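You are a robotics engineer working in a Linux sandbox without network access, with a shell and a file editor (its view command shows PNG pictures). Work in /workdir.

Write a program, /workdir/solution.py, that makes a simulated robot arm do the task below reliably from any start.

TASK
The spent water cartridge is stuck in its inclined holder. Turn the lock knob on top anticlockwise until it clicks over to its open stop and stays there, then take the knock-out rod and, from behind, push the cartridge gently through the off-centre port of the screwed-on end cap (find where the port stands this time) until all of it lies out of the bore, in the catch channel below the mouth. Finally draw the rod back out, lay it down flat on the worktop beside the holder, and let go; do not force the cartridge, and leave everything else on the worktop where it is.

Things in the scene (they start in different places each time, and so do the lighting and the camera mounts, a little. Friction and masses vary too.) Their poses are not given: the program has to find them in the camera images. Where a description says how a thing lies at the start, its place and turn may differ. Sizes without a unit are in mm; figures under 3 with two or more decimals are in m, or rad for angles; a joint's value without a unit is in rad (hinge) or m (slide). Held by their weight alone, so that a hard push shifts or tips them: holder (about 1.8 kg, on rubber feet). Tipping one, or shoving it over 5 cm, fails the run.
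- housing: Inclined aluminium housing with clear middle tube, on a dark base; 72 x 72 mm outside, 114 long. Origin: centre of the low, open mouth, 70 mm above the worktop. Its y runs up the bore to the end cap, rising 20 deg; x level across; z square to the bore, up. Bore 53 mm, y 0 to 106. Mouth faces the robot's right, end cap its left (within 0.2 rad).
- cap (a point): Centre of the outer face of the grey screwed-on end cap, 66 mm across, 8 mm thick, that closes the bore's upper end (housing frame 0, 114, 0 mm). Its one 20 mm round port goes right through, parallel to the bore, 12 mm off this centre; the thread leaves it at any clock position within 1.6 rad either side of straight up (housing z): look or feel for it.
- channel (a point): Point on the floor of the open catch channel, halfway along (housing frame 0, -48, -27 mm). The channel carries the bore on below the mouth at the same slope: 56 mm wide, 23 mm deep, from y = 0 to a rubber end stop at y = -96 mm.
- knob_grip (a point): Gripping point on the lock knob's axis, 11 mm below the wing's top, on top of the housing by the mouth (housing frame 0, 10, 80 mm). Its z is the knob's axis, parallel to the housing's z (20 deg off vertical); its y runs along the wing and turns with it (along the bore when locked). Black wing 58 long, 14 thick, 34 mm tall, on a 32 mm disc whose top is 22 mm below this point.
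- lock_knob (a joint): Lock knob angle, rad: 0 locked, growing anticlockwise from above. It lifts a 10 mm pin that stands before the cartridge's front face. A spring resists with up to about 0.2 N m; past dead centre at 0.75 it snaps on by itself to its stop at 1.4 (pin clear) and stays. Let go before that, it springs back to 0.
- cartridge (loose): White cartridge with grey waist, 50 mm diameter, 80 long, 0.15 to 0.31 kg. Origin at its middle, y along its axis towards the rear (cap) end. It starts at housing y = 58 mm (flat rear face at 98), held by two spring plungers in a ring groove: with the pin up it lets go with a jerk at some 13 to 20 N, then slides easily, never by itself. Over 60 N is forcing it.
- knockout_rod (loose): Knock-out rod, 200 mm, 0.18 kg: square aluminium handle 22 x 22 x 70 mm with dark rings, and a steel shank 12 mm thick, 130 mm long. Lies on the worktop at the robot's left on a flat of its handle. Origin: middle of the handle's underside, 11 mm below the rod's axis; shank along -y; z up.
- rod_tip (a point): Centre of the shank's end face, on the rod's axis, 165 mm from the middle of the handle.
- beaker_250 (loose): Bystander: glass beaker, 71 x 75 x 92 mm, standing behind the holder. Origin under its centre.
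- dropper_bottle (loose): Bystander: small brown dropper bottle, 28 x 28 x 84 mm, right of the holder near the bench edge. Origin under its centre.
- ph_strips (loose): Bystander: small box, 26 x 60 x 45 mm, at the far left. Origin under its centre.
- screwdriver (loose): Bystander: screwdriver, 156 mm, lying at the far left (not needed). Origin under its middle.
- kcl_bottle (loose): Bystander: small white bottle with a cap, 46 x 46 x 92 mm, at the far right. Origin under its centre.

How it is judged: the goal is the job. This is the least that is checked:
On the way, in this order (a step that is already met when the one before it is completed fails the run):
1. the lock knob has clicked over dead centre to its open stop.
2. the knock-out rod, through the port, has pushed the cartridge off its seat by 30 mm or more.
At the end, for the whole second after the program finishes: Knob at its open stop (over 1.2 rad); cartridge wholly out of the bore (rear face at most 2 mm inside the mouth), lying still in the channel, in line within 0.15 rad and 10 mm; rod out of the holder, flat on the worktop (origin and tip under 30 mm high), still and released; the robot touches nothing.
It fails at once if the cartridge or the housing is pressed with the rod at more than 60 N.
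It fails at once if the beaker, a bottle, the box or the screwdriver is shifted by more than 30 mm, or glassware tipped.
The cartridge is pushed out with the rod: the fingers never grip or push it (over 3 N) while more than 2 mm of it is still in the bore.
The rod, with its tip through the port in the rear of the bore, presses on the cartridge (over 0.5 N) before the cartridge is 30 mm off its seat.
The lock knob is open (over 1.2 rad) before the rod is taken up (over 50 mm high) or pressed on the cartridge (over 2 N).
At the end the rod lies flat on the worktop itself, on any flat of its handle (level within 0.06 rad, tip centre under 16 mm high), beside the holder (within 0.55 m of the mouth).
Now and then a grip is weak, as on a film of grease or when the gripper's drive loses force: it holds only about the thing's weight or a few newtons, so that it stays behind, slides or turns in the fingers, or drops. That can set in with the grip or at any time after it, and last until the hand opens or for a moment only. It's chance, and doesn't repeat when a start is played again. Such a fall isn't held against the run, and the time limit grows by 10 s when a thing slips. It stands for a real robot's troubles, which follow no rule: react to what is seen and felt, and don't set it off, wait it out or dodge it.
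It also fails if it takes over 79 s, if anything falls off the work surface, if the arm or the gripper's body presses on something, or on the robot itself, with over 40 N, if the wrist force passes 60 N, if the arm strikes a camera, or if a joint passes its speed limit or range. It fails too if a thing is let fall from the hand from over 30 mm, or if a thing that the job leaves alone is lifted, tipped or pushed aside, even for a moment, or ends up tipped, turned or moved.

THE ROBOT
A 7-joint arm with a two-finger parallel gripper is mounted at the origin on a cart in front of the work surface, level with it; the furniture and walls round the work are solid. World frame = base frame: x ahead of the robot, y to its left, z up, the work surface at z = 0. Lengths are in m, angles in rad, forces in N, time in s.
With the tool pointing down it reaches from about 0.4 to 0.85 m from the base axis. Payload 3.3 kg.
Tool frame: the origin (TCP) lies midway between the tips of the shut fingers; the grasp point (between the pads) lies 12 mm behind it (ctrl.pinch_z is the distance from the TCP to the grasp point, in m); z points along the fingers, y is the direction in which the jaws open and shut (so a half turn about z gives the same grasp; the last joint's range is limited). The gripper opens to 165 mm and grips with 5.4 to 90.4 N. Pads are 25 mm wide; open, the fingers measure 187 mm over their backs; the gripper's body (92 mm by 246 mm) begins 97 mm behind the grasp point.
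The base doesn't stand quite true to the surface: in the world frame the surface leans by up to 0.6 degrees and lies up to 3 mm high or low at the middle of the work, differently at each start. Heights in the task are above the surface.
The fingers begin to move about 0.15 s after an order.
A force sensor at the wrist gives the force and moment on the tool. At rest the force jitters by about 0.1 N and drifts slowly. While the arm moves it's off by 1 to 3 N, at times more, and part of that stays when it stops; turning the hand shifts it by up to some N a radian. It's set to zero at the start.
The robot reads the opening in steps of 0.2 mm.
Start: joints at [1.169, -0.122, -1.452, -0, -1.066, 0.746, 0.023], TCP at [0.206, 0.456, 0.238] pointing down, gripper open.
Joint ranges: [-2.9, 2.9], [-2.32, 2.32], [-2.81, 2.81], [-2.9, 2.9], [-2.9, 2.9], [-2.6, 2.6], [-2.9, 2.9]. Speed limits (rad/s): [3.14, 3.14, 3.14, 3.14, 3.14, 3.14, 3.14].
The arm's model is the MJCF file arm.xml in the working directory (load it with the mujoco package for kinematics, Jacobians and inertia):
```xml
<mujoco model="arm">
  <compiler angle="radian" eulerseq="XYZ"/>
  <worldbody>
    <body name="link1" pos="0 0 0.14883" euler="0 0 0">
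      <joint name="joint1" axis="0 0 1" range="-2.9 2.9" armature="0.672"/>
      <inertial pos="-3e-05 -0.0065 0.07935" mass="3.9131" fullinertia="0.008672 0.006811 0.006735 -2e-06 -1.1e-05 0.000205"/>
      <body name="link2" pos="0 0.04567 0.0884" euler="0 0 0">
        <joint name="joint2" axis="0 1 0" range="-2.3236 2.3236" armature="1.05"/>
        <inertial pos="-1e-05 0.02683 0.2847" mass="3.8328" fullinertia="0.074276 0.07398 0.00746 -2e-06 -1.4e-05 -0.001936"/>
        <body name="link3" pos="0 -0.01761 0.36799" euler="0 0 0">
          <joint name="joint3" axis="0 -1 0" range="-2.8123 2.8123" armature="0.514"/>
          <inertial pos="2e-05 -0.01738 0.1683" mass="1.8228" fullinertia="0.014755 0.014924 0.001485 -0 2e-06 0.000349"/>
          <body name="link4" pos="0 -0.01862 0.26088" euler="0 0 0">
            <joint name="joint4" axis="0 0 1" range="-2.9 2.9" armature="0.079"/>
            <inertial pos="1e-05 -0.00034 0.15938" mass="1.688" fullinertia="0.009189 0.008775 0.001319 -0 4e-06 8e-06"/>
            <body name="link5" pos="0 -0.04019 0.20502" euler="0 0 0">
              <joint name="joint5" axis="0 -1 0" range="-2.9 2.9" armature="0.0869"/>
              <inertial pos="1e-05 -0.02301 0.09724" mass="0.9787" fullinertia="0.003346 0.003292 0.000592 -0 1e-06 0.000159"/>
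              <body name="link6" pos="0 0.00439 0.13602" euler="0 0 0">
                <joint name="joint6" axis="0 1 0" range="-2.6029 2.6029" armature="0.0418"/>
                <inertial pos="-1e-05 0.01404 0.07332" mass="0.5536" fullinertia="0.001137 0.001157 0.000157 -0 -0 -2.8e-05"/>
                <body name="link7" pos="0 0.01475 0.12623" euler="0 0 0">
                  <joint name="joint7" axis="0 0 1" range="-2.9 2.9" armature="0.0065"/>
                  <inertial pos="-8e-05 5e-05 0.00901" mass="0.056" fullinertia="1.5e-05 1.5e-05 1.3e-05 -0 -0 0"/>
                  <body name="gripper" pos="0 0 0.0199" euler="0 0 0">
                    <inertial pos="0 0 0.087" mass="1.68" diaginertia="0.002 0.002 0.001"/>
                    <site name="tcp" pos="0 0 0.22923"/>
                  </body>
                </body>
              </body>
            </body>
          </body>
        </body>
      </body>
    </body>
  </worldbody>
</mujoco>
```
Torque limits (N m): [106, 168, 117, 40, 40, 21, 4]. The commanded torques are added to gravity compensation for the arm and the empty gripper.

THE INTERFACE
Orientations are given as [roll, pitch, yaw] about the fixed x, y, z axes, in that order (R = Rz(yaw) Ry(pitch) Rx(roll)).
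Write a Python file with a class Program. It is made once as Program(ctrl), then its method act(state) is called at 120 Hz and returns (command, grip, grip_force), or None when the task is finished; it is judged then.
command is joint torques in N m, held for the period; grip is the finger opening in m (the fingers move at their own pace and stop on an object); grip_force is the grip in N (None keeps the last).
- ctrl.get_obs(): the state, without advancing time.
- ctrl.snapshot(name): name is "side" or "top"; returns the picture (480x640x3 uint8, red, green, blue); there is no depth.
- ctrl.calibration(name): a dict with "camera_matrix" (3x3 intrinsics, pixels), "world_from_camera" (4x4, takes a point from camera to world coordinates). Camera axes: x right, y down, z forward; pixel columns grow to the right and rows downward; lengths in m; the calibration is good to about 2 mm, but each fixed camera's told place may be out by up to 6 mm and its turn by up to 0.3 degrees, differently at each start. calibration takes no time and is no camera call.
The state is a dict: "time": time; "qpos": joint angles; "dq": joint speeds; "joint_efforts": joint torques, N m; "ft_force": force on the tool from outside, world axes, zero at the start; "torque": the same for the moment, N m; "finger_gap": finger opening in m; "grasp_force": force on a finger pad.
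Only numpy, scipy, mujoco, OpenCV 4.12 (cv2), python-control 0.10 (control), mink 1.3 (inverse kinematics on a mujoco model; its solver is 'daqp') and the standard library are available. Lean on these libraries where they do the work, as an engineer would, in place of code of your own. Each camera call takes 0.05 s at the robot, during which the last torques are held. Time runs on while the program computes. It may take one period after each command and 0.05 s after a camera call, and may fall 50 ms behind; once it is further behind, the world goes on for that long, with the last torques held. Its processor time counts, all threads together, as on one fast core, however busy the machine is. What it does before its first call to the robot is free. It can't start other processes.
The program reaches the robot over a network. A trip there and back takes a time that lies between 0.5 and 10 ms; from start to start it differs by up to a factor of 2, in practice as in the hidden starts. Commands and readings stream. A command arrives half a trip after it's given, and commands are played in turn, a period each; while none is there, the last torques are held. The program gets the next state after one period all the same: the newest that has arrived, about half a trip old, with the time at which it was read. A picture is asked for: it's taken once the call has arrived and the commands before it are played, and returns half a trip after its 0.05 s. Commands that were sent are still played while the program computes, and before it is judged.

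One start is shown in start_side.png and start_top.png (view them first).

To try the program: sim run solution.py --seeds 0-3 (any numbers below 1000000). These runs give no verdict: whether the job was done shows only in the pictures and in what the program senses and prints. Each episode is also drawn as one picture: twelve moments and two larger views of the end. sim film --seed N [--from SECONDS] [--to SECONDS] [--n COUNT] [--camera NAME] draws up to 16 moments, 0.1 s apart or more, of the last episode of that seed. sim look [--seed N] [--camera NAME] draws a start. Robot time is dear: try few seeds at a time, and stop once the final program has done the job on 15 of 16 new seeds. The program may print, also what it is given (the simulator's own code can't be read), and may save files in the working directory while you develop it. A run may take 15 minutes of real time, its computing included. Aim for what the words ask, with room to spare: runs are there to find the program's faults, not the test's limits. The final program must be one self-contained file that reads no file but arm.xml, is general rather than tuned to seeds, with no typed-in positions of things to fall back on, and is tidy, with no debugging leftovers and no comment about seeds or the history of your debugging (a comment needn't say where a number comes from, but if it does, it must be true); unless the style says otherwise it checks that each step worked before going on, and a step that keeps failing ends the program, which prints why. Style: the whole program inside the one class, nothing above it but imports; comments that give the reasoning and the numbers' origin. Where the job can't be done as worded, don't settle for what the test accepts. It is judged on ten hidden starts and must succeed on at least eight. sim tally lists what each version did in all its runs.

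```bash
cd /workdir; ls -la; sim --help; nproc; python -V
```

View /workdir/start_side.png

View /workdir/start_top.png

```text
total 856
drwxr-xr-x  3 agent agent   4096 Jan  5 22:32 .
drwxr-xr-x 23 root  root    4096 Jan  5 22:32 ..
-rw-r--r--  1 agent agent   2413 Jan  1  1970 arm.xml
drwxr-xr-x  2 agent agent   4096 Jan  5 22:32 pics
-rw-r--r--  1 agent agent 436325 Jan  1  1970 start_side.png
-rw-r--r--  1 agent agent 419073 Jan  1  1970 start_top.png
usage: sim [-h] {run,look,film,tally} ...

positional arguments:
  {run,look,film,tally}

options:
  -h, --help            show this help message and exit
4
Python 3.13.15
```

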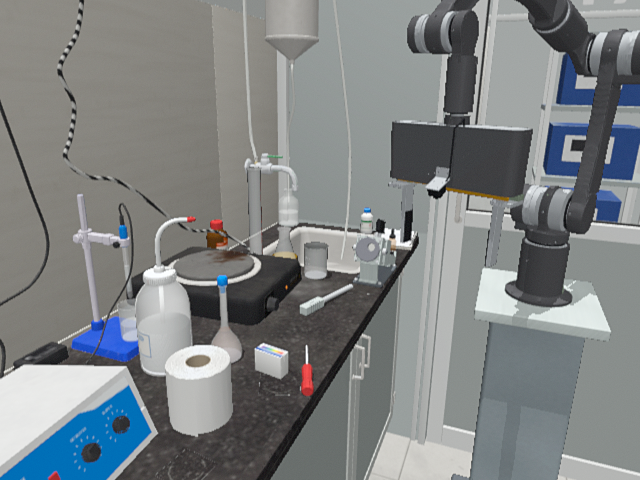

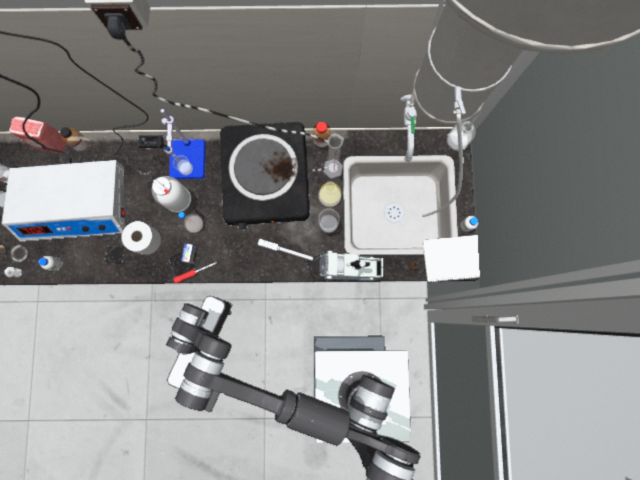

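```bash
cd /workdir; for c in run look film tally; do sim $c --help; done; ls pics; cat arm.xml | head -5; pip list 2>/dev/null
python -c "
import cv2
a=cv2.imread('start_side.png');b=cv2.imread('start_top.png')
cv2.imwrite('z.png',cv2.vconcat([cv2.resize(a[200:330,270:450],None,fx=6,fy=6,interpolation=cv2.INTER_CUBIC),cv2.resize(b[205:295,245:425],None,fx=6,fy=6,interpolation=cv2.INTER_CUBIC)]))"
```

View /workdir/z.png

```text
usage: sim run [-h] [--seeds SEEDS] [--film] program

positional arguments:
  program

options:
  -h, --help     show this help message and exit
  --seeds SEEDS
  --film
usage: sim look [-h] [--seed SEED] [--camera CAMERA]

options:
  -h, --help       show this help message and exit
  --seed SEED
  --camera CAMERA
usage: sim film [-h] [--seed SEED] [--from START] [--to STOP] [--n N]
                [--camera CAMERA]

options:
  -h, --help       show this help message and exit
  --seed SEED
  --from START
  --to STOP
  --n N
  --camera CAMERA
usage: sim tally [-h] [program]

positional arguments:
  program

options:
  -h, --help  show this help message and exit
<mujoco model="arm">
  <compiler angle="radian" eulerseq="XYZ"/>
  <worldbody>
    <body name="link1" pos="0 0 0.14883" euler="0 0 0">
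      <joint name="joint1" axis="0 0 1" range="-2.9 2.9" armature="0.672"/>
```

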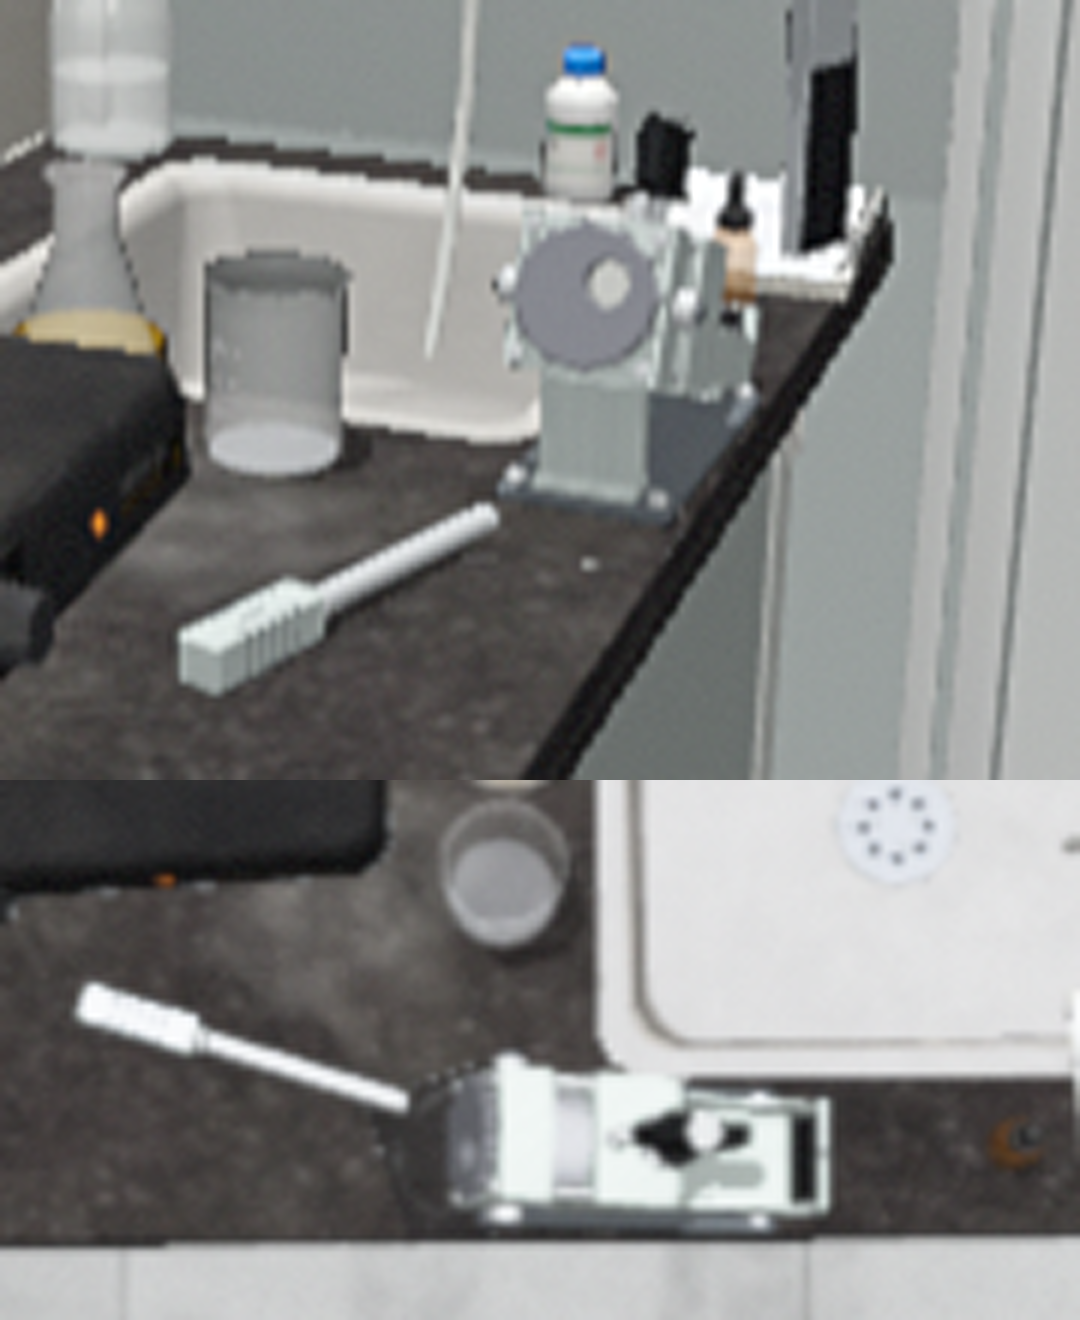

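```bash
cd /workdir; mkdir -p data; cat > grab.py <<'E'
import numpy as np, pickle, time, os
class Program:
    def __init__(s,c):
        d={n:c.calibration(n) for n in('side','top')}
        d['obs']=c.get_obs()
        for n in ('side','top'): d[n+'_img']=[c.snapshot(n) for _ in range(2)]
        d['obs2']=c.get_obs()
        k='%d'%(abs(d['side']['world_from_camera'][0][3])*1e7)
        pickle.dump(d,open('/workdir/data/%s.pkl'%k,'wb'))
        print(k,c.pinch_z,[a for a in dir(c) if a[0]!='_'])
    def act(s,st): return None
E
time sim run grab.py --seeds 0-11; ls data pics; sim look --seed 1 --camera foo
```

```text
seed 0: ran (1.5 s)
  peaks (forces smoothed over 0.04 s; joint_speed as a share of its limit): {'wrist_N': 0.97, 'joint_speed': 0.01}
  printed:
    1149270 0.0115 ['Unreachable', 'calibration', 'get_obs', 'pinch_z', 'snapshot']
seed 1: ran (1.5 s)
  peaks (forces smoothed over 0.04 s; joint_speed as a share of its limit): {'wrist_N': 0.75, 'joint_speed': 0.0}
  printed:
    1366978 0.0115 ['Unreachable', 'calibration', 'get_obs', 'pinch_z', 'snapshot']
seed 2: ran (1.5 s)
  peaks (forces smoothed over 0.04 s; joint_speed as a share of its limit): {'wrist_N': 0.7, 'joint_speed': 0.01}
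  printed:
    1366016 0.0115 ['Unreachable', 'calibration', 'get_obs', 'pinch_z', 'snapshot']
seed 3: ran (1.5 s)
  peaks (forces smoothed over 0.04 s; joint_speed as a share of its limit): {'wrist_N': 0.8, 'joint_speed': 0.01}
  printed:
    1094537 0.0115 ['Unreachable', 'calibration', 'get_obs', 'pinch_z', 'snapshot']
seed 4: ran (1.5 s)
  peaks (forces smoothed over 0.04 s; joint_speed as a share of its limit): {'wrist_N': 0.89, 'joint_speed': 0.0}
  printed:
    1244850 0.0115 ['Unreachable', 'calibration', 'get_obs', 'pinch_z', 'snapshot']
seed 5: ran (1.5 s)
  peaks (forces smoothed over 0.04 s; joint_speed as a share of its limit): {'wrist_N': 0.79, 'joint_speed': 0.01}
  printed:
    1434734 0.0115 ['Unreachable', 'calibration', 'get_obs', 'pinch_z', 'snapshot']
seed 6: ran (1.5 s)
  peaks (forces smoothed over 0.04 s; joint_speed as a share of its limit): {'wrist_N': 0.75, 'joint_speed': 0.0}
  printed:
    1213985 0.0115 ['Unreachable', 'calibration', 'get_obs', 'pinch_z', 'snapshot']
seed 7: ran (1.5 s)
  peaks (forces smoothed over 0.04 s; joint_speed as a share of its limit): {'wrist_N': 0.95, 'joint_speed': 0.01}
  printed:
    1143419 0.0115 ['Unreachable', 'calibration', 'get_obs', 'pinch_z', 'snapshot']
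seed 8: ran (1.5 s)
  peaks (forces smoothed over 0.04 s; joint_speed as a share of its limit): {'wrist_N': 0.73, 'joint_speed': 0.0}
  printed:
    1451099 0.0115 ['Unreachable', 'calibration', 'get_obs', 'pinch_z', 'snapshot']
seed 9: ran (1.5 s)
  peaks (forces smoothed over 0.04 s; joint_speed as a share of its limit): {'wrist_N': 1.1, 'joint_speed': 0.0}
  printed:
    1369550 0.0115 ['Unreachable', 'calibration', 'get_obs', 'pinch_z', 'snapshot']
seed 10: ran (1.5 s)
  peaks (forces smoothed over 0.04 s; joint_speed as a share of its limit): {'wrist_N': 0.8, 'joint_speed': 0.01}
  printed:
    1328203 0.0115 ['Unreachable', 'calibration', 'get_obs', 'pinch_z', 'snapshot']
seed 11: ran (1.5 s)
  peaks (forces smoothed over 0.04 s; joint_speed as a share of its limit): {'wrist_N': 0.75, 'joint_speed': 0.0}
  printed:
    1181936 0.0115 ['Unreachable', 'calibration', 'get_obs', 'pinch_z', 'snapshot']
12 run
data:
1094537.pkl
1143419.pkl
1149270.pkl
1181936.pkl
1213985.pkl
1244850.pkl
1328203.pkl
1366016.pkl
1366978.pkl
1369550.pkl
1434734.pkl
1451099.pkl

pics:

real	0m44.207s
user	0m0.041s
sys	0m0.014s
refused: cameras: side, top
```

```bash
cd /workdir/data; i=0; for k in 1149270 1366978 1366016 1094537 1244850 1434734 1213985 1143419 1451099 1369550 1328203 1181936; do mv $k.pkl s$i.pkl; i=$((i+1)); done; cd ..; python -c "
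import pickle,numpy as np,cv2
np.set_printoptions(precision=4,suppress=True)
D=[pickle.load(open(f'data/s{i}.pkl','rb')) for i in range(12)]
for d in D[:2]:
  print(d['side'],d['top'],d['obs'],d['obs2'],sep='\n')
  print(np.std(d['top_img'][0].astype(float)-d['top_img'][1]))
def sheet(n,y0,y1,x0,x1,f,c):
  t=[cv2.resize(d[n+'_img'][0][y0:y1,x0:x1,::-1],None,fx=f,fy=f,interpolation=cv2.INTER_CUBIC) for d in D]
  cv2.imwrite(n+'.png',cv2.vconcat([cv2.hconcat(t[i:i+c]) for i in range(0,12,c)]))
sheet('side',195,345,260,440,3,3);sheet('top',190,305,220,440,3,3)
"; sim look --seed 20; ls pics
```

View /workdir/side.png

View /workdir/top.png

```text
{'camera_matrix': array([[482.098 ,   0.    , 319.4943],
       [  0.    , 482.098 , 238.0328],
       [  0.    ,   0.    ,   1.    ]]), 'world_from_camera': array([[-0.9436, -0.0821,  0.3207,  0.1149],
       [-0.3306,  0.2799, -0.9013,  1.334 ],
       [-0.0158, -0.9565, -0.2913,  0.5006],
       [ 0.    ,  0.    ,  0.    ,  1.    ]])}
{'camera_matrix': array([[508.7763,   0.    , 319.1722],
       [  0.    , 508.7763, 235.8021],
       [  0.    ,   0.    ,   1.    ]]), 'world_from_camera': array([[ 0.0026, -0.986 ,  0.1666,  0.2777],
       [-1.    , -0.002 ,  0.004 ,  0.151 ],
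       [-0.0036, -0.1666, -0.986 ,  1.7951],
       [ 0.    ,  0.    ,  0.    ,  1.    ]])}
{'time': 0.0, 'qpos': array([ 1.1696, -0.1202, -1.4544,  0.0017, -1.067 ,  0.7438,  0.0233]), 'dq': array([-0.0033, -0.0014, -0.0027, -0.0001,  0.0015,  0.005 ,  0.0005]), 'joint_efforts': array([ -0.0542, -22.6473,  26.58  ,  -1.1595,   2.4683,   0.1006,
         0.0072]), 'ft_force': array([0., 0., 0.]), 'torque': array([-0.0026, -0.0017, -0.004 ]), 'grasp_force': 0.0, 'finger_gap': 0.16516799999999998}
{'time': 0.2, 'qpos': array([ 1.1697, -0.1201, -1.4545,  0.0018, -1.0671,  0.7439,  0.0233]), 'dq': array([ 0.0008, -0.0032, -0.0004, -0.0002,  0.0005,  0.0006,  0.0026]), 'joint_efforts': array([ -0.042 , -22.8579,  26.922 ,  -1.066 ,   2.6392,   0.0201,
        -0.0054]), 'ft_force': array([-0.6463, -0.5321, -1.0989]), 'torque': array([-0.0691,  0.0437,  0.0002]), 'grasp_force': 0.0, 'finger_gap': 0.16516799999999998}
1.5394709172915821
{'camera_matrix': array([[482.098 ,   0.    , 319.4943],
       [  0.    , 482.098 , 238.0328],
       [  0.    ,   0.    ,   1.    ]]), 'world_from_camera': array([[-0.9493, -0.0976,  0.2988,  0.1367],
       [-0.3143,  0.2931, -0.903 ,  1.342 ],
       [ 0.0006, -0.9511, -0.3089,  0.5171],
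       [ 0.    ,  0.    ,  0.    ,  1.    ]])}
{'camera_matrix': array([[508.7763,   0.    , 319.1722],
       [  0.    , 508.7763, 235.8021],
       [  0.    ,   0.    ,   1.    ]]), 'world_from_camera': array([[-0.0191, -0.99  ,  0.1398,  0.292 ],
       [-0.9998,  0.0186, -0.0049,  0.1513],
       [ 0.0022, -0.1398, -0.9902,  1.7899],
       [ 0.    ,  0.    ,  0.    ,  1.    ]])}
{'time': 0.0, 'qpos': array([ 1.1708, -0.1202, -1.4544,  0.0017, -1.0671,  0.7451,  0.022 ]), 'dq': array([-0.0028, -0.0001,  0.0035,  0.0027,  0.0019,  0.0025,  0.0014]), 'joint_efforts': array([ -0.1864, -22.293 ,  26.5659,  -1.1848,   2.5074,   0.0392,
         0.0072]), 'ft_force': array([0., 0., 0.]), 'torque': array([ 0.0039, -0.0089,  0.0026]), 'grasp_force': 0.0, 'finger_gap': 0.16516799999999998}
{'time': 0.2, 'qpos': array([ 1.1709, -0.1201, -1.4545,  0.0018, -1.0671,  0.7452,  0.0222]), 'dq': array([-0.0008,  0.0005,  0.0007,  0.0013, -0.0001, -0.0007, -0.0004]), 'joint_efforts': array([ -0.1725, -22.5612,  26.9209,  -1.0978,   2.7084,  -0.0035,
        -0.001 ]), 'ft_force': array([-0.1151,  0.0218, -1.082 ]), 'torque': array([-0.0096, -0.0035,  0.0005]), 'grasp_force': 0.0, 'finger_gap': 0.16516799999999998}
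1.6170678397202023
picture: /workdir/pics/look_2.png
look_2.png
```

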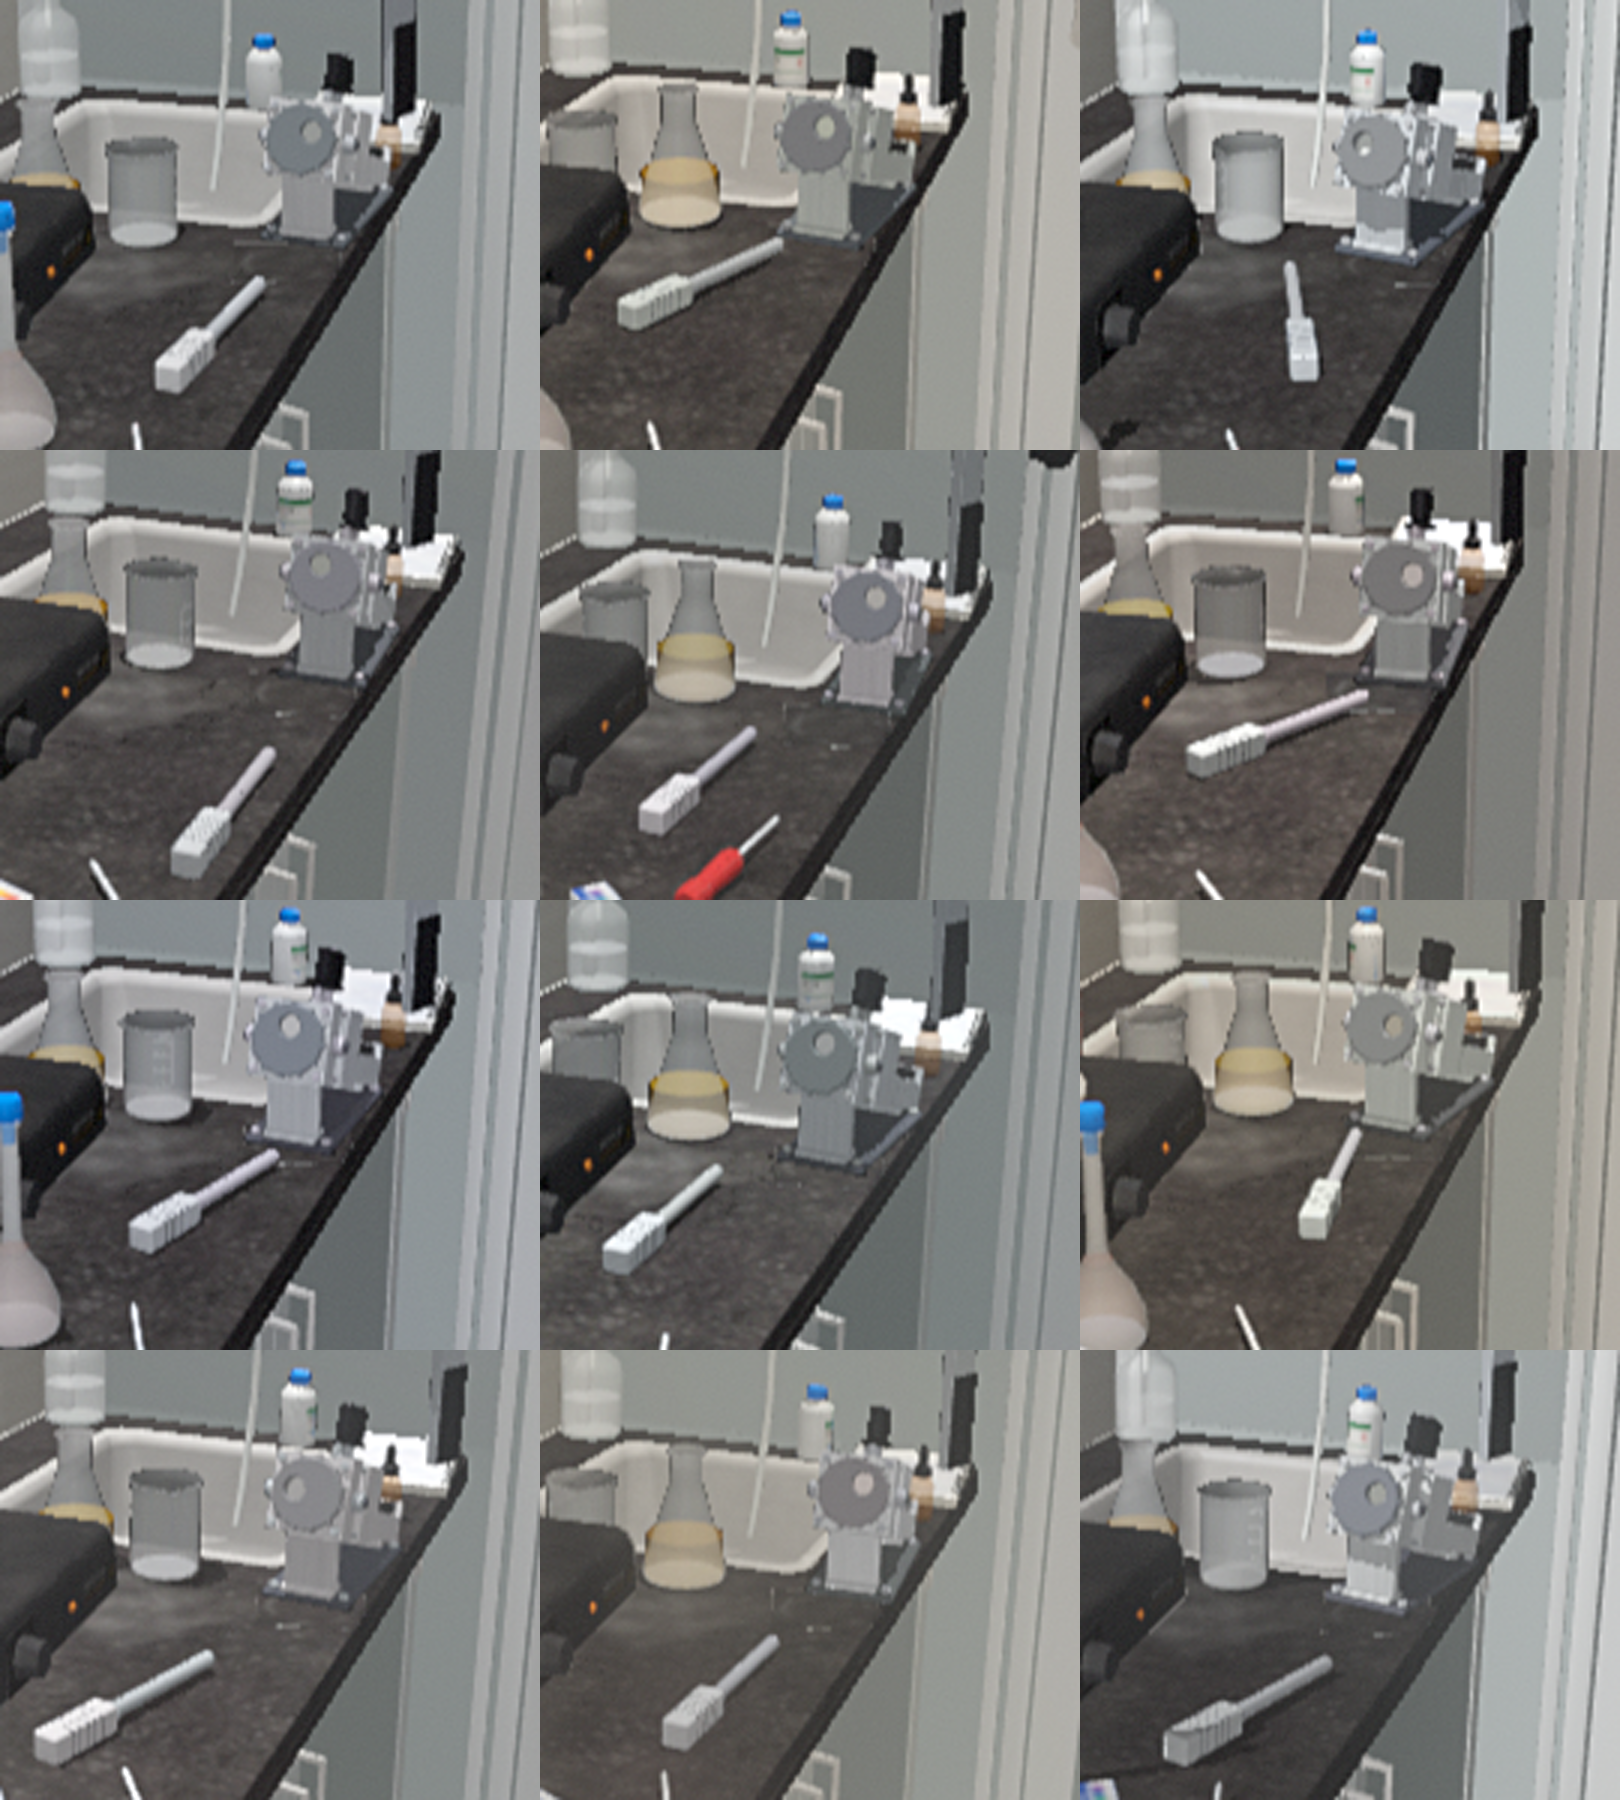

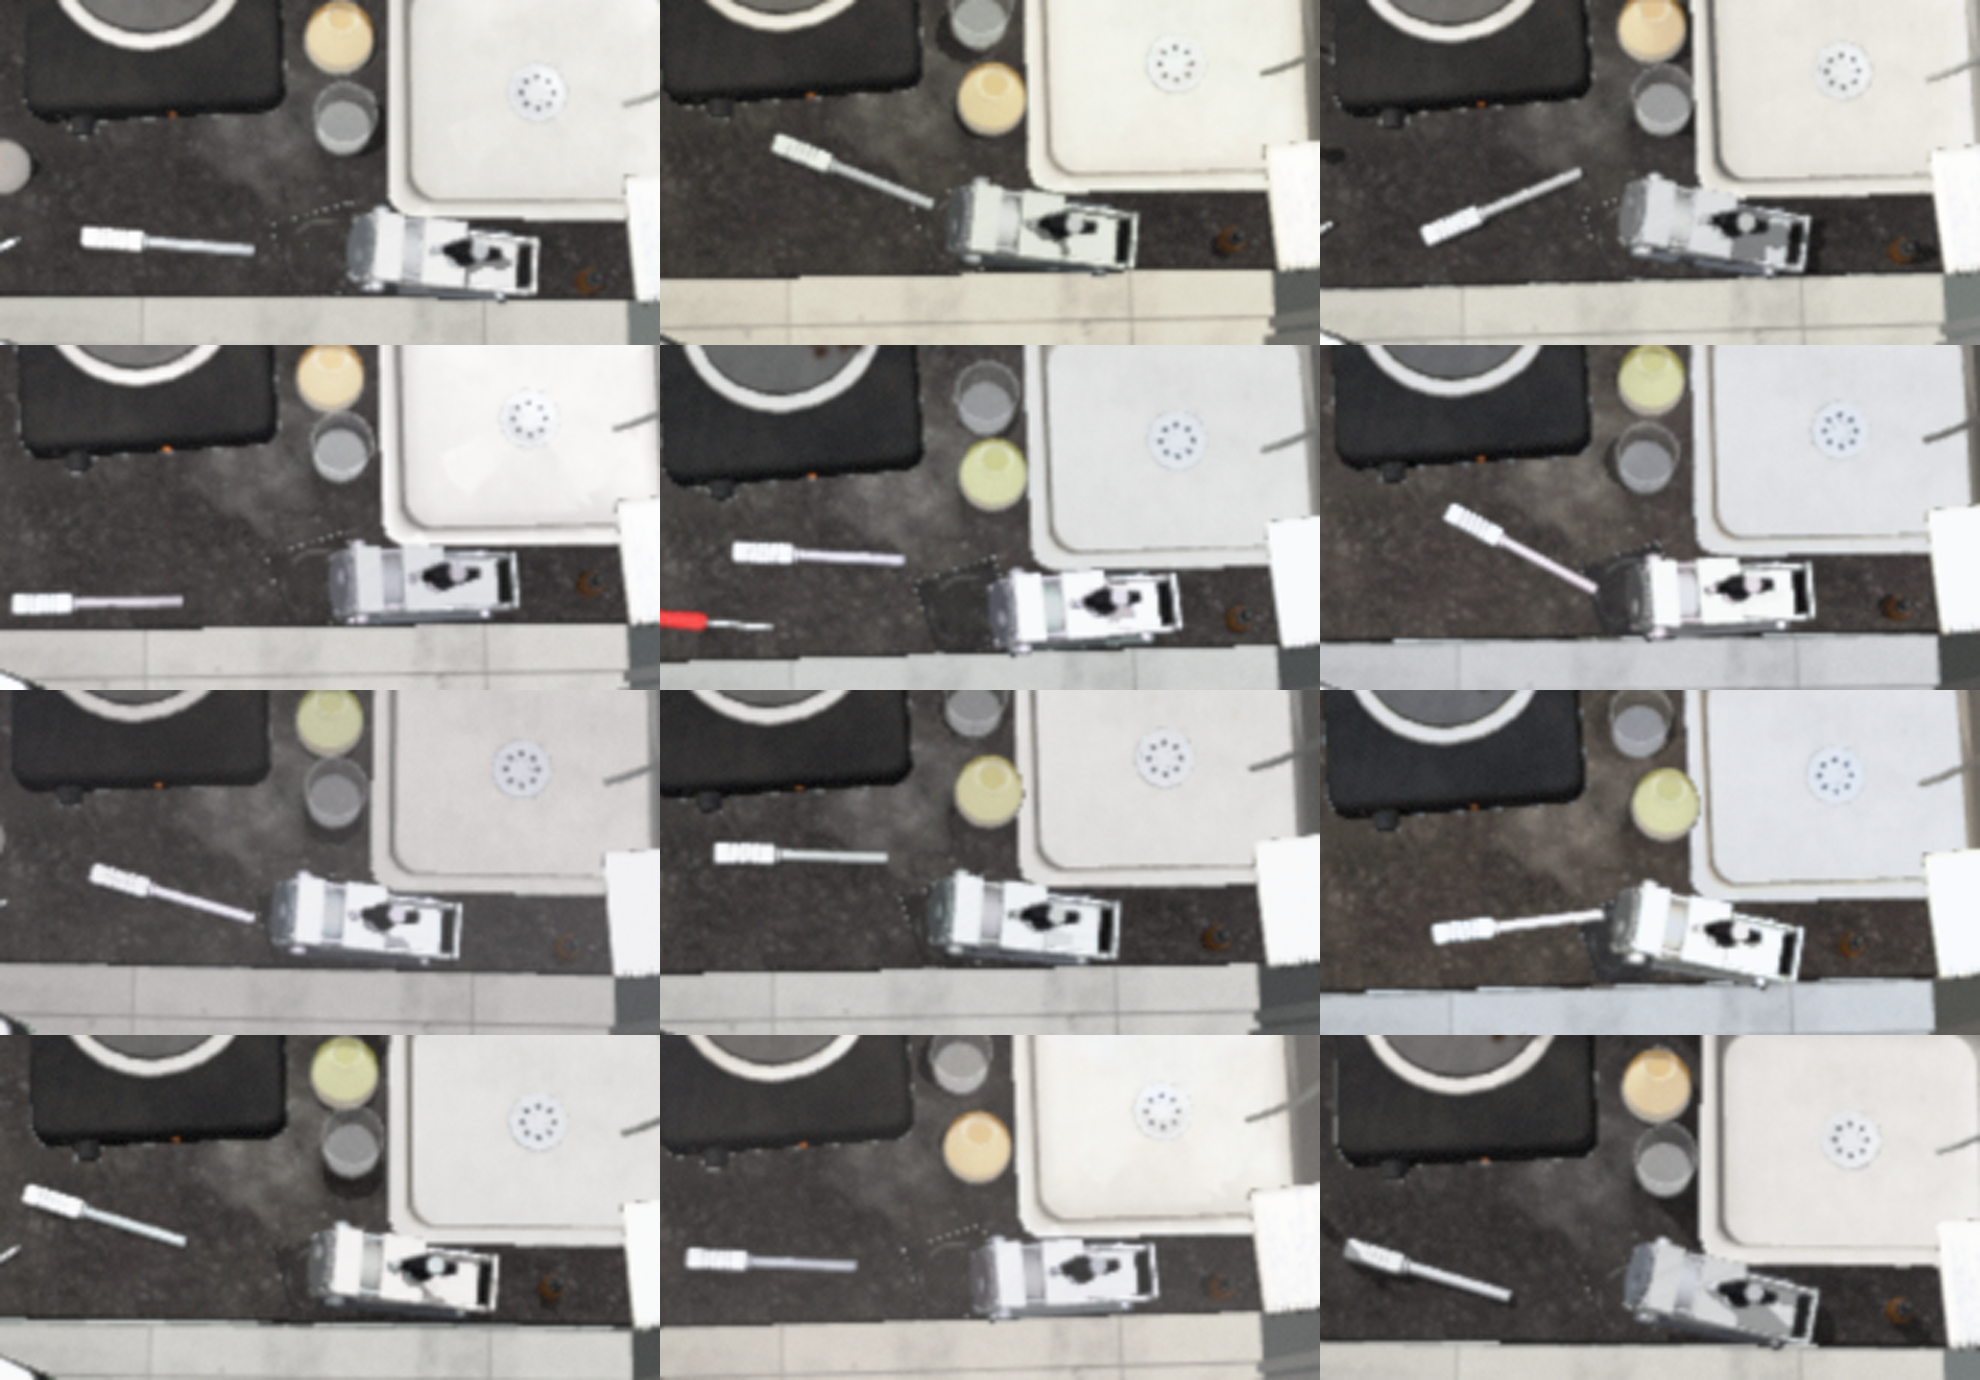

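```bash
cd /workdir; cat > v0.py <<'E'
import pickle,numpy as np,cv2
from scipy.spatial.transform import Rotation as Ro
from scipy.ndimage import map_coordinates
from scipy.optimize import minimize
np.set_printoptions(precision=4,suppress=True)
D=[pickle.load(open(f'data/s{i}.pkl','rb')) for i in range(12)]
def proj(c,P):
    T=c['world_from_camera'];p=(P-T[:3,3])@T[:3,:3]@c['camera_matrix'].T;return p[...,:2]/p[...,2:]
def H(p,P): return np.array([p[0],p[1],.07])+P@Ro.from_euler('xz',[np.radians(20),p[2]]).as_matrix().T
def samp(im,uv): return map_coordinates(im,[uv[...,1],uv[...,0]],order=1)
def seg(a,b,n,k=8): 
    P=np.linspace(a,b,k)/1e3; n=np.array(n)*.0025; return np.stack([P+n,P-n])
E=np.concatenate([seg((-36,2,36),(-36,40,36),(1,0,0)),seg((-36,80,36),(-36,104,36),(1,0,0)),seg((36,80,36),(36,104,36),(-1,0,0)),seg((36,2,36),(36,40,36),(-1,0,0)),seg((-30,106,36),(30,106,36),(0,-1,0)),seg((-22,-96,-4),(22,-96,-4),(0,1,0)),seg((32,-96,-4),(32,-40,-4),(-1,0,0)),seg((-32,-96,-20),(-32,-40,-20),(1,0,0))],1)
if __name__=='__main__':
  out=[];ps=[];rs=[]
  for d in D:
    im=np.mean(d['top_img'],0).astype('f4');g=im.mean(2);gb=cv2.GaussianBlur(g,(0,0),1)
    def f(p,g):
        v=samp(g,proj(d['top'],H(p,E)));return -(v[0]-v[1]).mean()
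    c=min(((f((x,y,a),gb),(x,y,a)) for x in np.arange(.36,.46,.005) for y in np.arange(-.04,.09,.005) for a in np.arange(-.2,.21,.05)))
    r=minimize(f,c[1],args=(g,),method='Nelder-Mead',options=dict(initial_simplex=np.array(c[1])+np.vstack([np.zeros(3),np.diag([.003,.003,.03])])));print(r.x,r.fun);ps.append(r.x)
    Y,X=np.meshgrid(np.arange(150,-150,-.25),np.arange(60,-60,-.25))
    uv=proj(d['top'],H(r.x,np.stack([X,Y,X*0+36],-1)/1e3)).astype('f4')
    out.append(cv2.remap(im,uv[...,0],uv[...,1],cv2.INTER_CUBIC))
  np.save('ps',ps)
  t=[np.mean(out,0),out[8],out[11]]
  for a in t:
    for y in range(0,1200,40):
      for x in range(0,480,40): cv2.circle(a,(y,x),3 if y==600 or x==240 else 1,(255,0,0),-1)
  cv2.imwrite('z.png',cv2.vconcat(t)[...,::-1].clip(0,255).astype('u1'))
  t=[]
  for d,p in zip(D,ps):
    im=np.mean(d['side_img'],0).astype('f4')
    X,Z=np.meshgrid(np.arange(60,-80,-1/3),np.arange(100,-50,-1/3))
    uv=proj(d['side'],H(p,np.stack([X,X*0+114,Z],-1)/1e3)).astype('f4')
    a=cv2.remap(im,uv[...,0],uv[...,1],cv2.INTER_CUBIC);cv2.circle(a,(180,300),99,(255,0,0),1);t.append(a)
  cv2.imwrite('side.png',cv2.vconcat([cv2.hconcat(t[i:i+4]) for i in (0,4,8)])[...,::-1].clip(0,255).astype('u1'))
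E
python v0.py
```

View /workdir/z.png

View /workdir/side.png

```text
[ 0.435  -0.0071 -0.0693] -61.462223052978516
[ 0.4309  0.0511 -0.1104] -68.37185668945312
[ 0.4483  0.0388 -0.1711] -46.93446350097656
[0.4341 0.0027 0.0428] -47.46227264404297
[ 0.4271 -0.0014  0.0554] -69.8546142578125
[0.4291 0.0291 0.0629] -71.46939086914062
[ 0.4434  0.0546 -0.0485] -68.18535614013672
[ 0.4435  0.0511 -0.0806] -74.05937194824219
[ 0.4353  0.0367 -0.1937] -70.85789489746094
[ 0.449   0.0398 -0.0713] -68.69288635253906
[0.4326 0.0098 0.0487] -53.56343078613281
[ 0.4291  0.0306 -0.1826] -47.02189636230469
```

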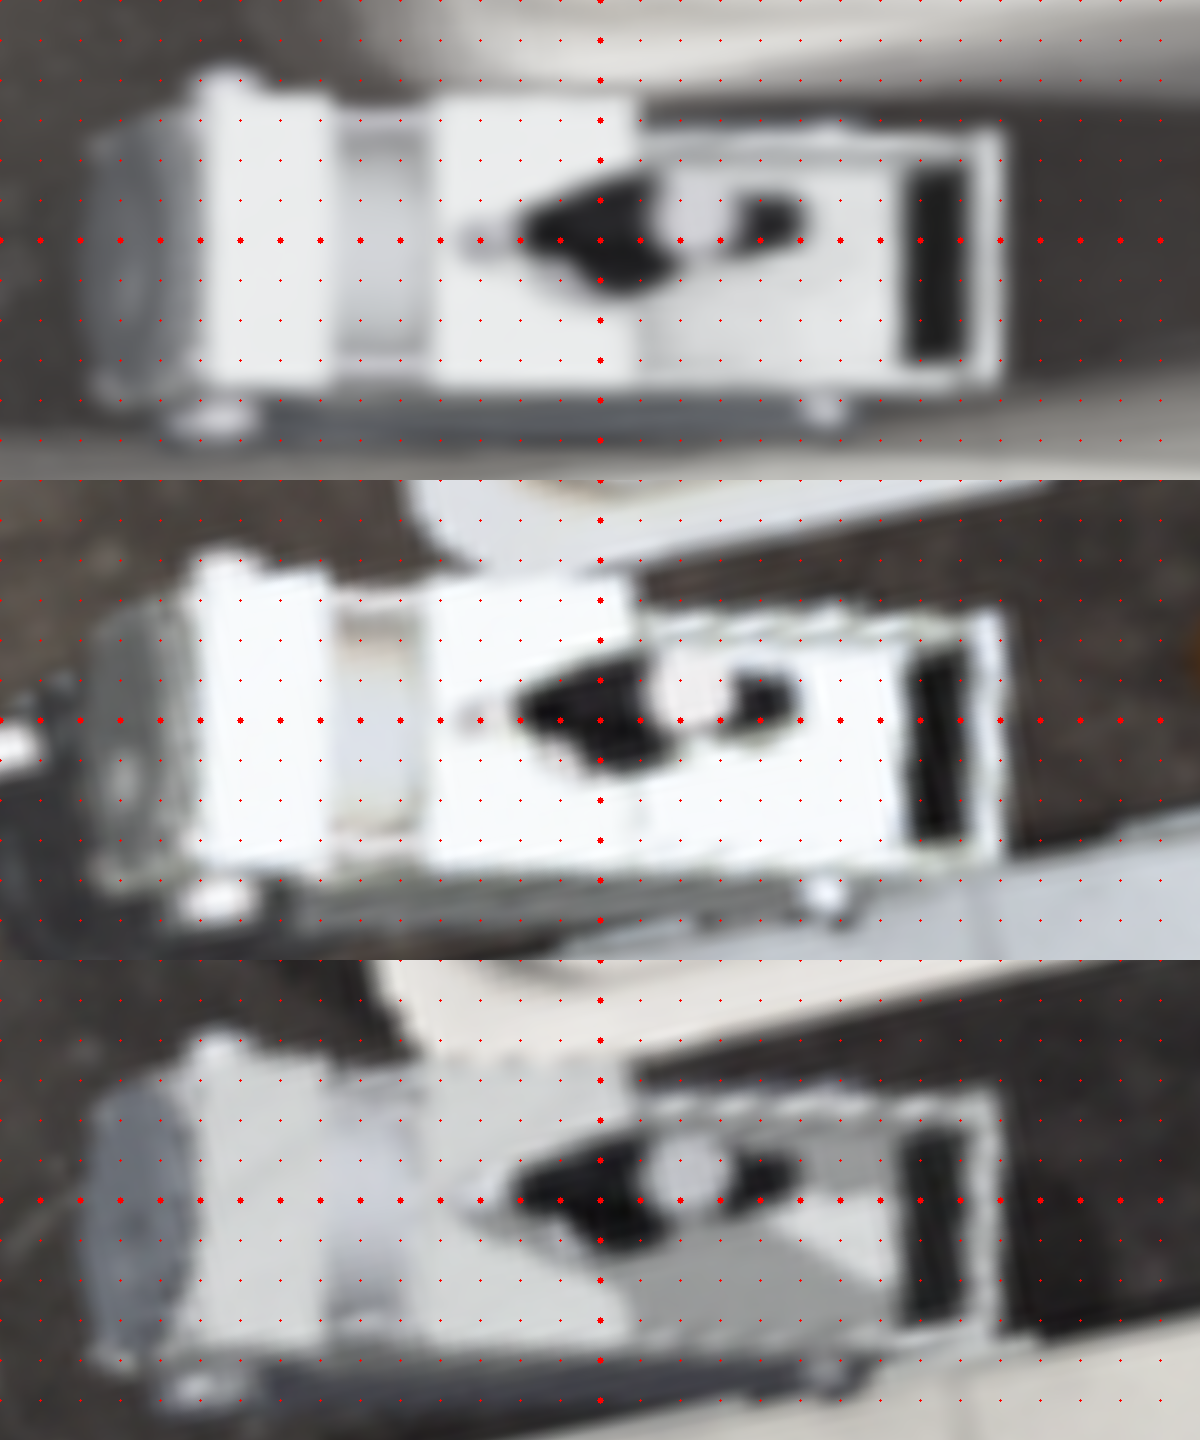

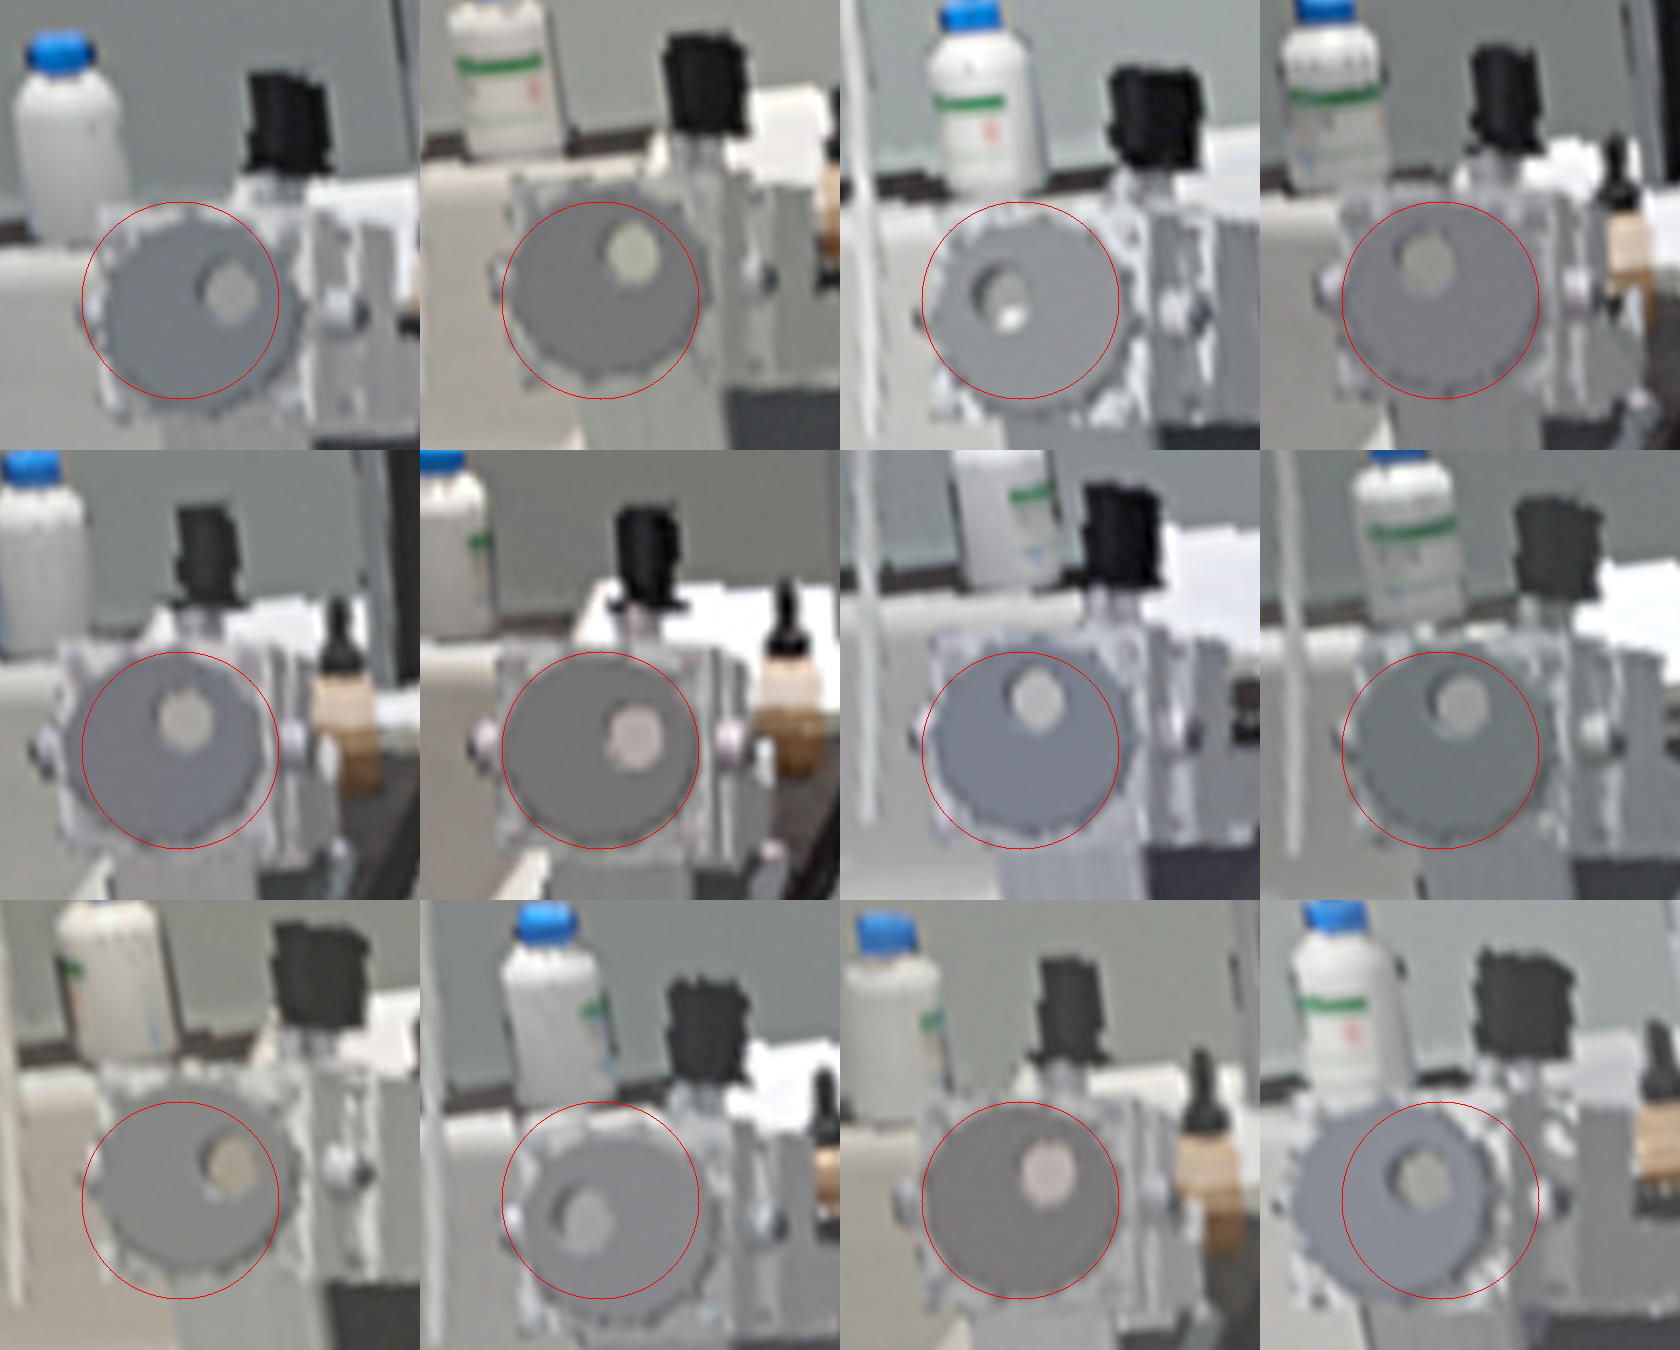

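```bash
cd /workdir; cat > k.py <<'E'
import mujoco,mink,numpy as np,time
from scipy.spatial.transform import Rotation as Ro
np.set_printoptions(precision=3,suppress=True,linewidth=150)
m=mujoco.MjModel.from_xml_path('arm.xml');q0=np.array([1.169,-0.122,-1.452,0,-1.066,0.746,0.023])
c=mink.Configuration(m,q0);print(c.get_transform_frame_to_world('tcp','site').as_matrix())
t=mink.FrameTask('tcp','site',1,.3);p=mink.PostureTask(m,1e-3);p.set_target([.3,-.2,-1.5,0,-1.2,.6,0])
def go(P,yaw,tilt,turn=0):
    R=Ro.from_euler('ZXZ',[yaw,tilt,turn]).as_matrix()@np.array([[0,S,0],[S,0,0],[0,0,-1.]])
    A=c.get_transform_frame_to_world('tcp','site');B=mink.SE3.from_rotation_and_translation(mink.SO3.from_matrix(R),np.array(P))
    t0=time.time()
    for s in np.linspace(0,1.3,300):
        t.set_target(A.interpolate(B,min(s,1)));c.integrate_inplace(mink.solve_ik(c,[t,p],1/120,'daqp',damping=1e-4),1/120)
    mujoco.mj_forward(m,c.data);M=np.zeros((7,7))
    for i in range(7): mujoco.mj_mulM(m,c.data,M[i],np.eye(7)[i])
    J=np.zeros((6,7));mujoco.mj_jacSite(m,c.data,J[:3],J[3:],0)
    print(c.q,c.data.site_xpos[0],np.diag(M),1/np.diag(J@np.linalg.inv(M)@J.T),(time.time()-t0)/300)
for S in (1,-1):
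  c.update(q0)
  go([.43,0,.15],0,.35);go([.43,0,.15],0,.35,1.4);go([.45,.35,.0],-.5,0);go([.45,.35,.0],.5,0);go([.44,.3,.16],0,.35);go([.44,.15,.11],0,.35);print(c.data.xpos)
print(mujoco.__version__)
E
python k.py
cat > idn.py <<'E'
import numpy as np,mujoco,pickle
class Program:
    def __init__(s,c):
        s.m=mujoco.MjModel.from_xml_path('arm.xml');s.d=mujoco.MjData(s.m);s.c=c;s.q0=c.get_obs()['qpos'].copy();s.L=[];s.k=0;s.rng=np.random.default_rng(0)
    def act(s,st):
        t=s.k/120;s.k+=1
        if t>9: pickle.dump(s.L,open('/workdir/data/id.pkl','wb'));return None
        w=2*np.pi/np.array([4,4,2.667,2,2.667,2,1.6]);A=np.array([.08,-.05,.05,.08,.08,-.1,.3])*(t<8)
        q=s.q0+A*(1-np.cos(w*t));v=A*w*np.sin(w*t);a=A*w*w*np.cos(w*t)
        s.d.qpos[:]=st['qpos'];mujoco.mj_forward(s.m,s.d);tau=np.zeros(7)
        mujoco.mj_mulM(s.m,s.d,tau,a+400*(q-st['qpos'])+30*(v-st['dq']))
        if 4<t<8: tau+=s.rng.normal(size=7)*np.array([2,2,1.5,.5,.5,.3,.05])
        s.L.append(dict(st,tau=tau,qd=q,vd=v,t=t))
        return tau,(.165 if t<1 else 0 if t<5 else .05),30
E
sim run idn.py --seeds 0
```

```text
[[-0.412 -0.911 -0.     0.206]
 [-0.911  0.412 -0.     0.455]
 [ 0.    -0.    -1.     0.238]
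 [ 0.     0.     0.     1.   ]]
[-0.36  -0.202 -1.712  0.332 -1.203  0.547  1.251] [ 0.43 -0.    0.15] [1.584 2.886 1.903 0.338 0.343 0.14  0.008] [0.971 1.403 4.606 0.231 0.045 0.008] 0.0005171632766723633
[-0.36  -0.202 -1.711  0.332 -1.204  0.546 -0.149] [0.43 0.   0.15] [1.584 2.886 1.902 0.339 0.343 0.14  0.008] [0.971 1.403 4.607 0.231 0.045 0.008] 0.0005043983459472656
[ 0.681  0.171 -1.614  0.    -0.964  0.393  2.752] [0.45 0.35 0.  ] [2.263 3.35  2.164 0.313 0.351 0.14  0.008] [1.083 1.144 6.348 0.177 0.162 0.007] 0.0005432430903116862
[ 0.681  0.171 -1.613  0.    -0.966  0.391  1.752] [0.45 0.35 0.  ] [2.264 3.351 2.163 0.313 0.351 0.14  0.008] [1.083 1.144 6.351 0.177 0.162 0.007] 0.0005135591824849447
[ 0.309 -0.169 -1.674  0.333 -1.111  0.417  1.884] [0.44 0.3  0.16] [1.755 3.08  2.032 0.335 0.35  0.14  0.008] [0.978 1.421 4.304 0.234 0.045 0.008] 0.00047022024790445964
[-0.025 -0.216 -1.806  0.35  -1.157  0.405  1.541] [0.44 0.15 0.11] [1.6   2.803 2.001 0.339 0.35  0.14  0.008] [0.947 1.464 4.587 0.256 0.044 0.008] 0.0005047170321146647
[[ 0.     0.     0.   ]
 [ 0.     0.     0.149]
 [ 0.001  0.046  0.237]
 [-0.078  0.03   0.597]
 [ 0.182  0.005  0.592]
 [ 0.386 -0.038  0.574]
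 [ 0.44   0.007  0.458]
 [ 0.44   0.065  0.344]
 [ 0.44   0.071  0.325]]
[-0.359 -0.208 -1.719  0.332 -1.183  0.565 -1.89 ] [0.43 0.   0.15] [1.581 2.88  1.909 0.337 0.341 0.14  0.008] [0.97  1.402 4.587 0.23  0.045 0.008] 0.0004928890864054362
[-0.101 -1.026 -2.436  0.196 -0.842  0.89  -2.9  ] [0.257 0.055 0.047] [1.266 1.96  2.011 0.3   0.316 0.14  0.008] [0.944 1.367 5.113 0.275 0.082 0.008] 0.00048584779103597004
[ 0.681  0.162 -1.627 -0.    -0.93   0.422 -0.389] [0.45 0.35 0.  ] [2.253 3.339 2.175 0.308 0.349 0.14  0.008] [1.083 1.143 6.306 0.176 0.161 0.007] 0.0004732282956441243
[ 0.681  0.171 -1.613 -0.    -0.965  0.392 -1.389] [0.45 0.35 0.  ] [2.264 3.351 2.164 0.313 0.351 0.14  0.008] [1.083 1.144 6.349 0.177 0.162 0.007] 0.00055160125096639
[ 0.31  -0.173 -1.679  0.333 -1.098  0.429 -1.258] [0.44 0.3  0.16] [1.753 3.076 2.037 0.334 0.349 0.14  0.008] [0.978 1.42  4.292 0.233 0.045 0.008] 0.00045650561650594076
[-0.024 -0.227 -1.818  0.35  -1.123  0.437 -1.6  ] [0.44 0.15 0.11] [1.595 2.793 2.012 0.336 0.349 0.14  0.008] [0.947 1.462 4.556 0.254 0.044 0.008] 0.0004242857297261556
[[ 0.     0.     0.   ]
 [ 0.     0.     0.149]
 [ 0.001  0.046  0.237]
 [-0.082  0.03   0.596]
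 [ 0.178  0.005  0.59 ]
 [ 0.382 -0.037  0.572]
 [ 0.44   0.007  0.458]
 [ 0.44   0.065  0.344]
 [ 0.44   0.071  0.325]]
3.10.0
seed 0: ran (10.31 s)
  peaks (forces smoothed over 0.04 s; joint_speed as a share of its limit): {'wrist_N': 3.1, 'joint_speed': 0.37}
seed 0 drawn, picture: /workdir/pics/film_13_0.png
1 run
```

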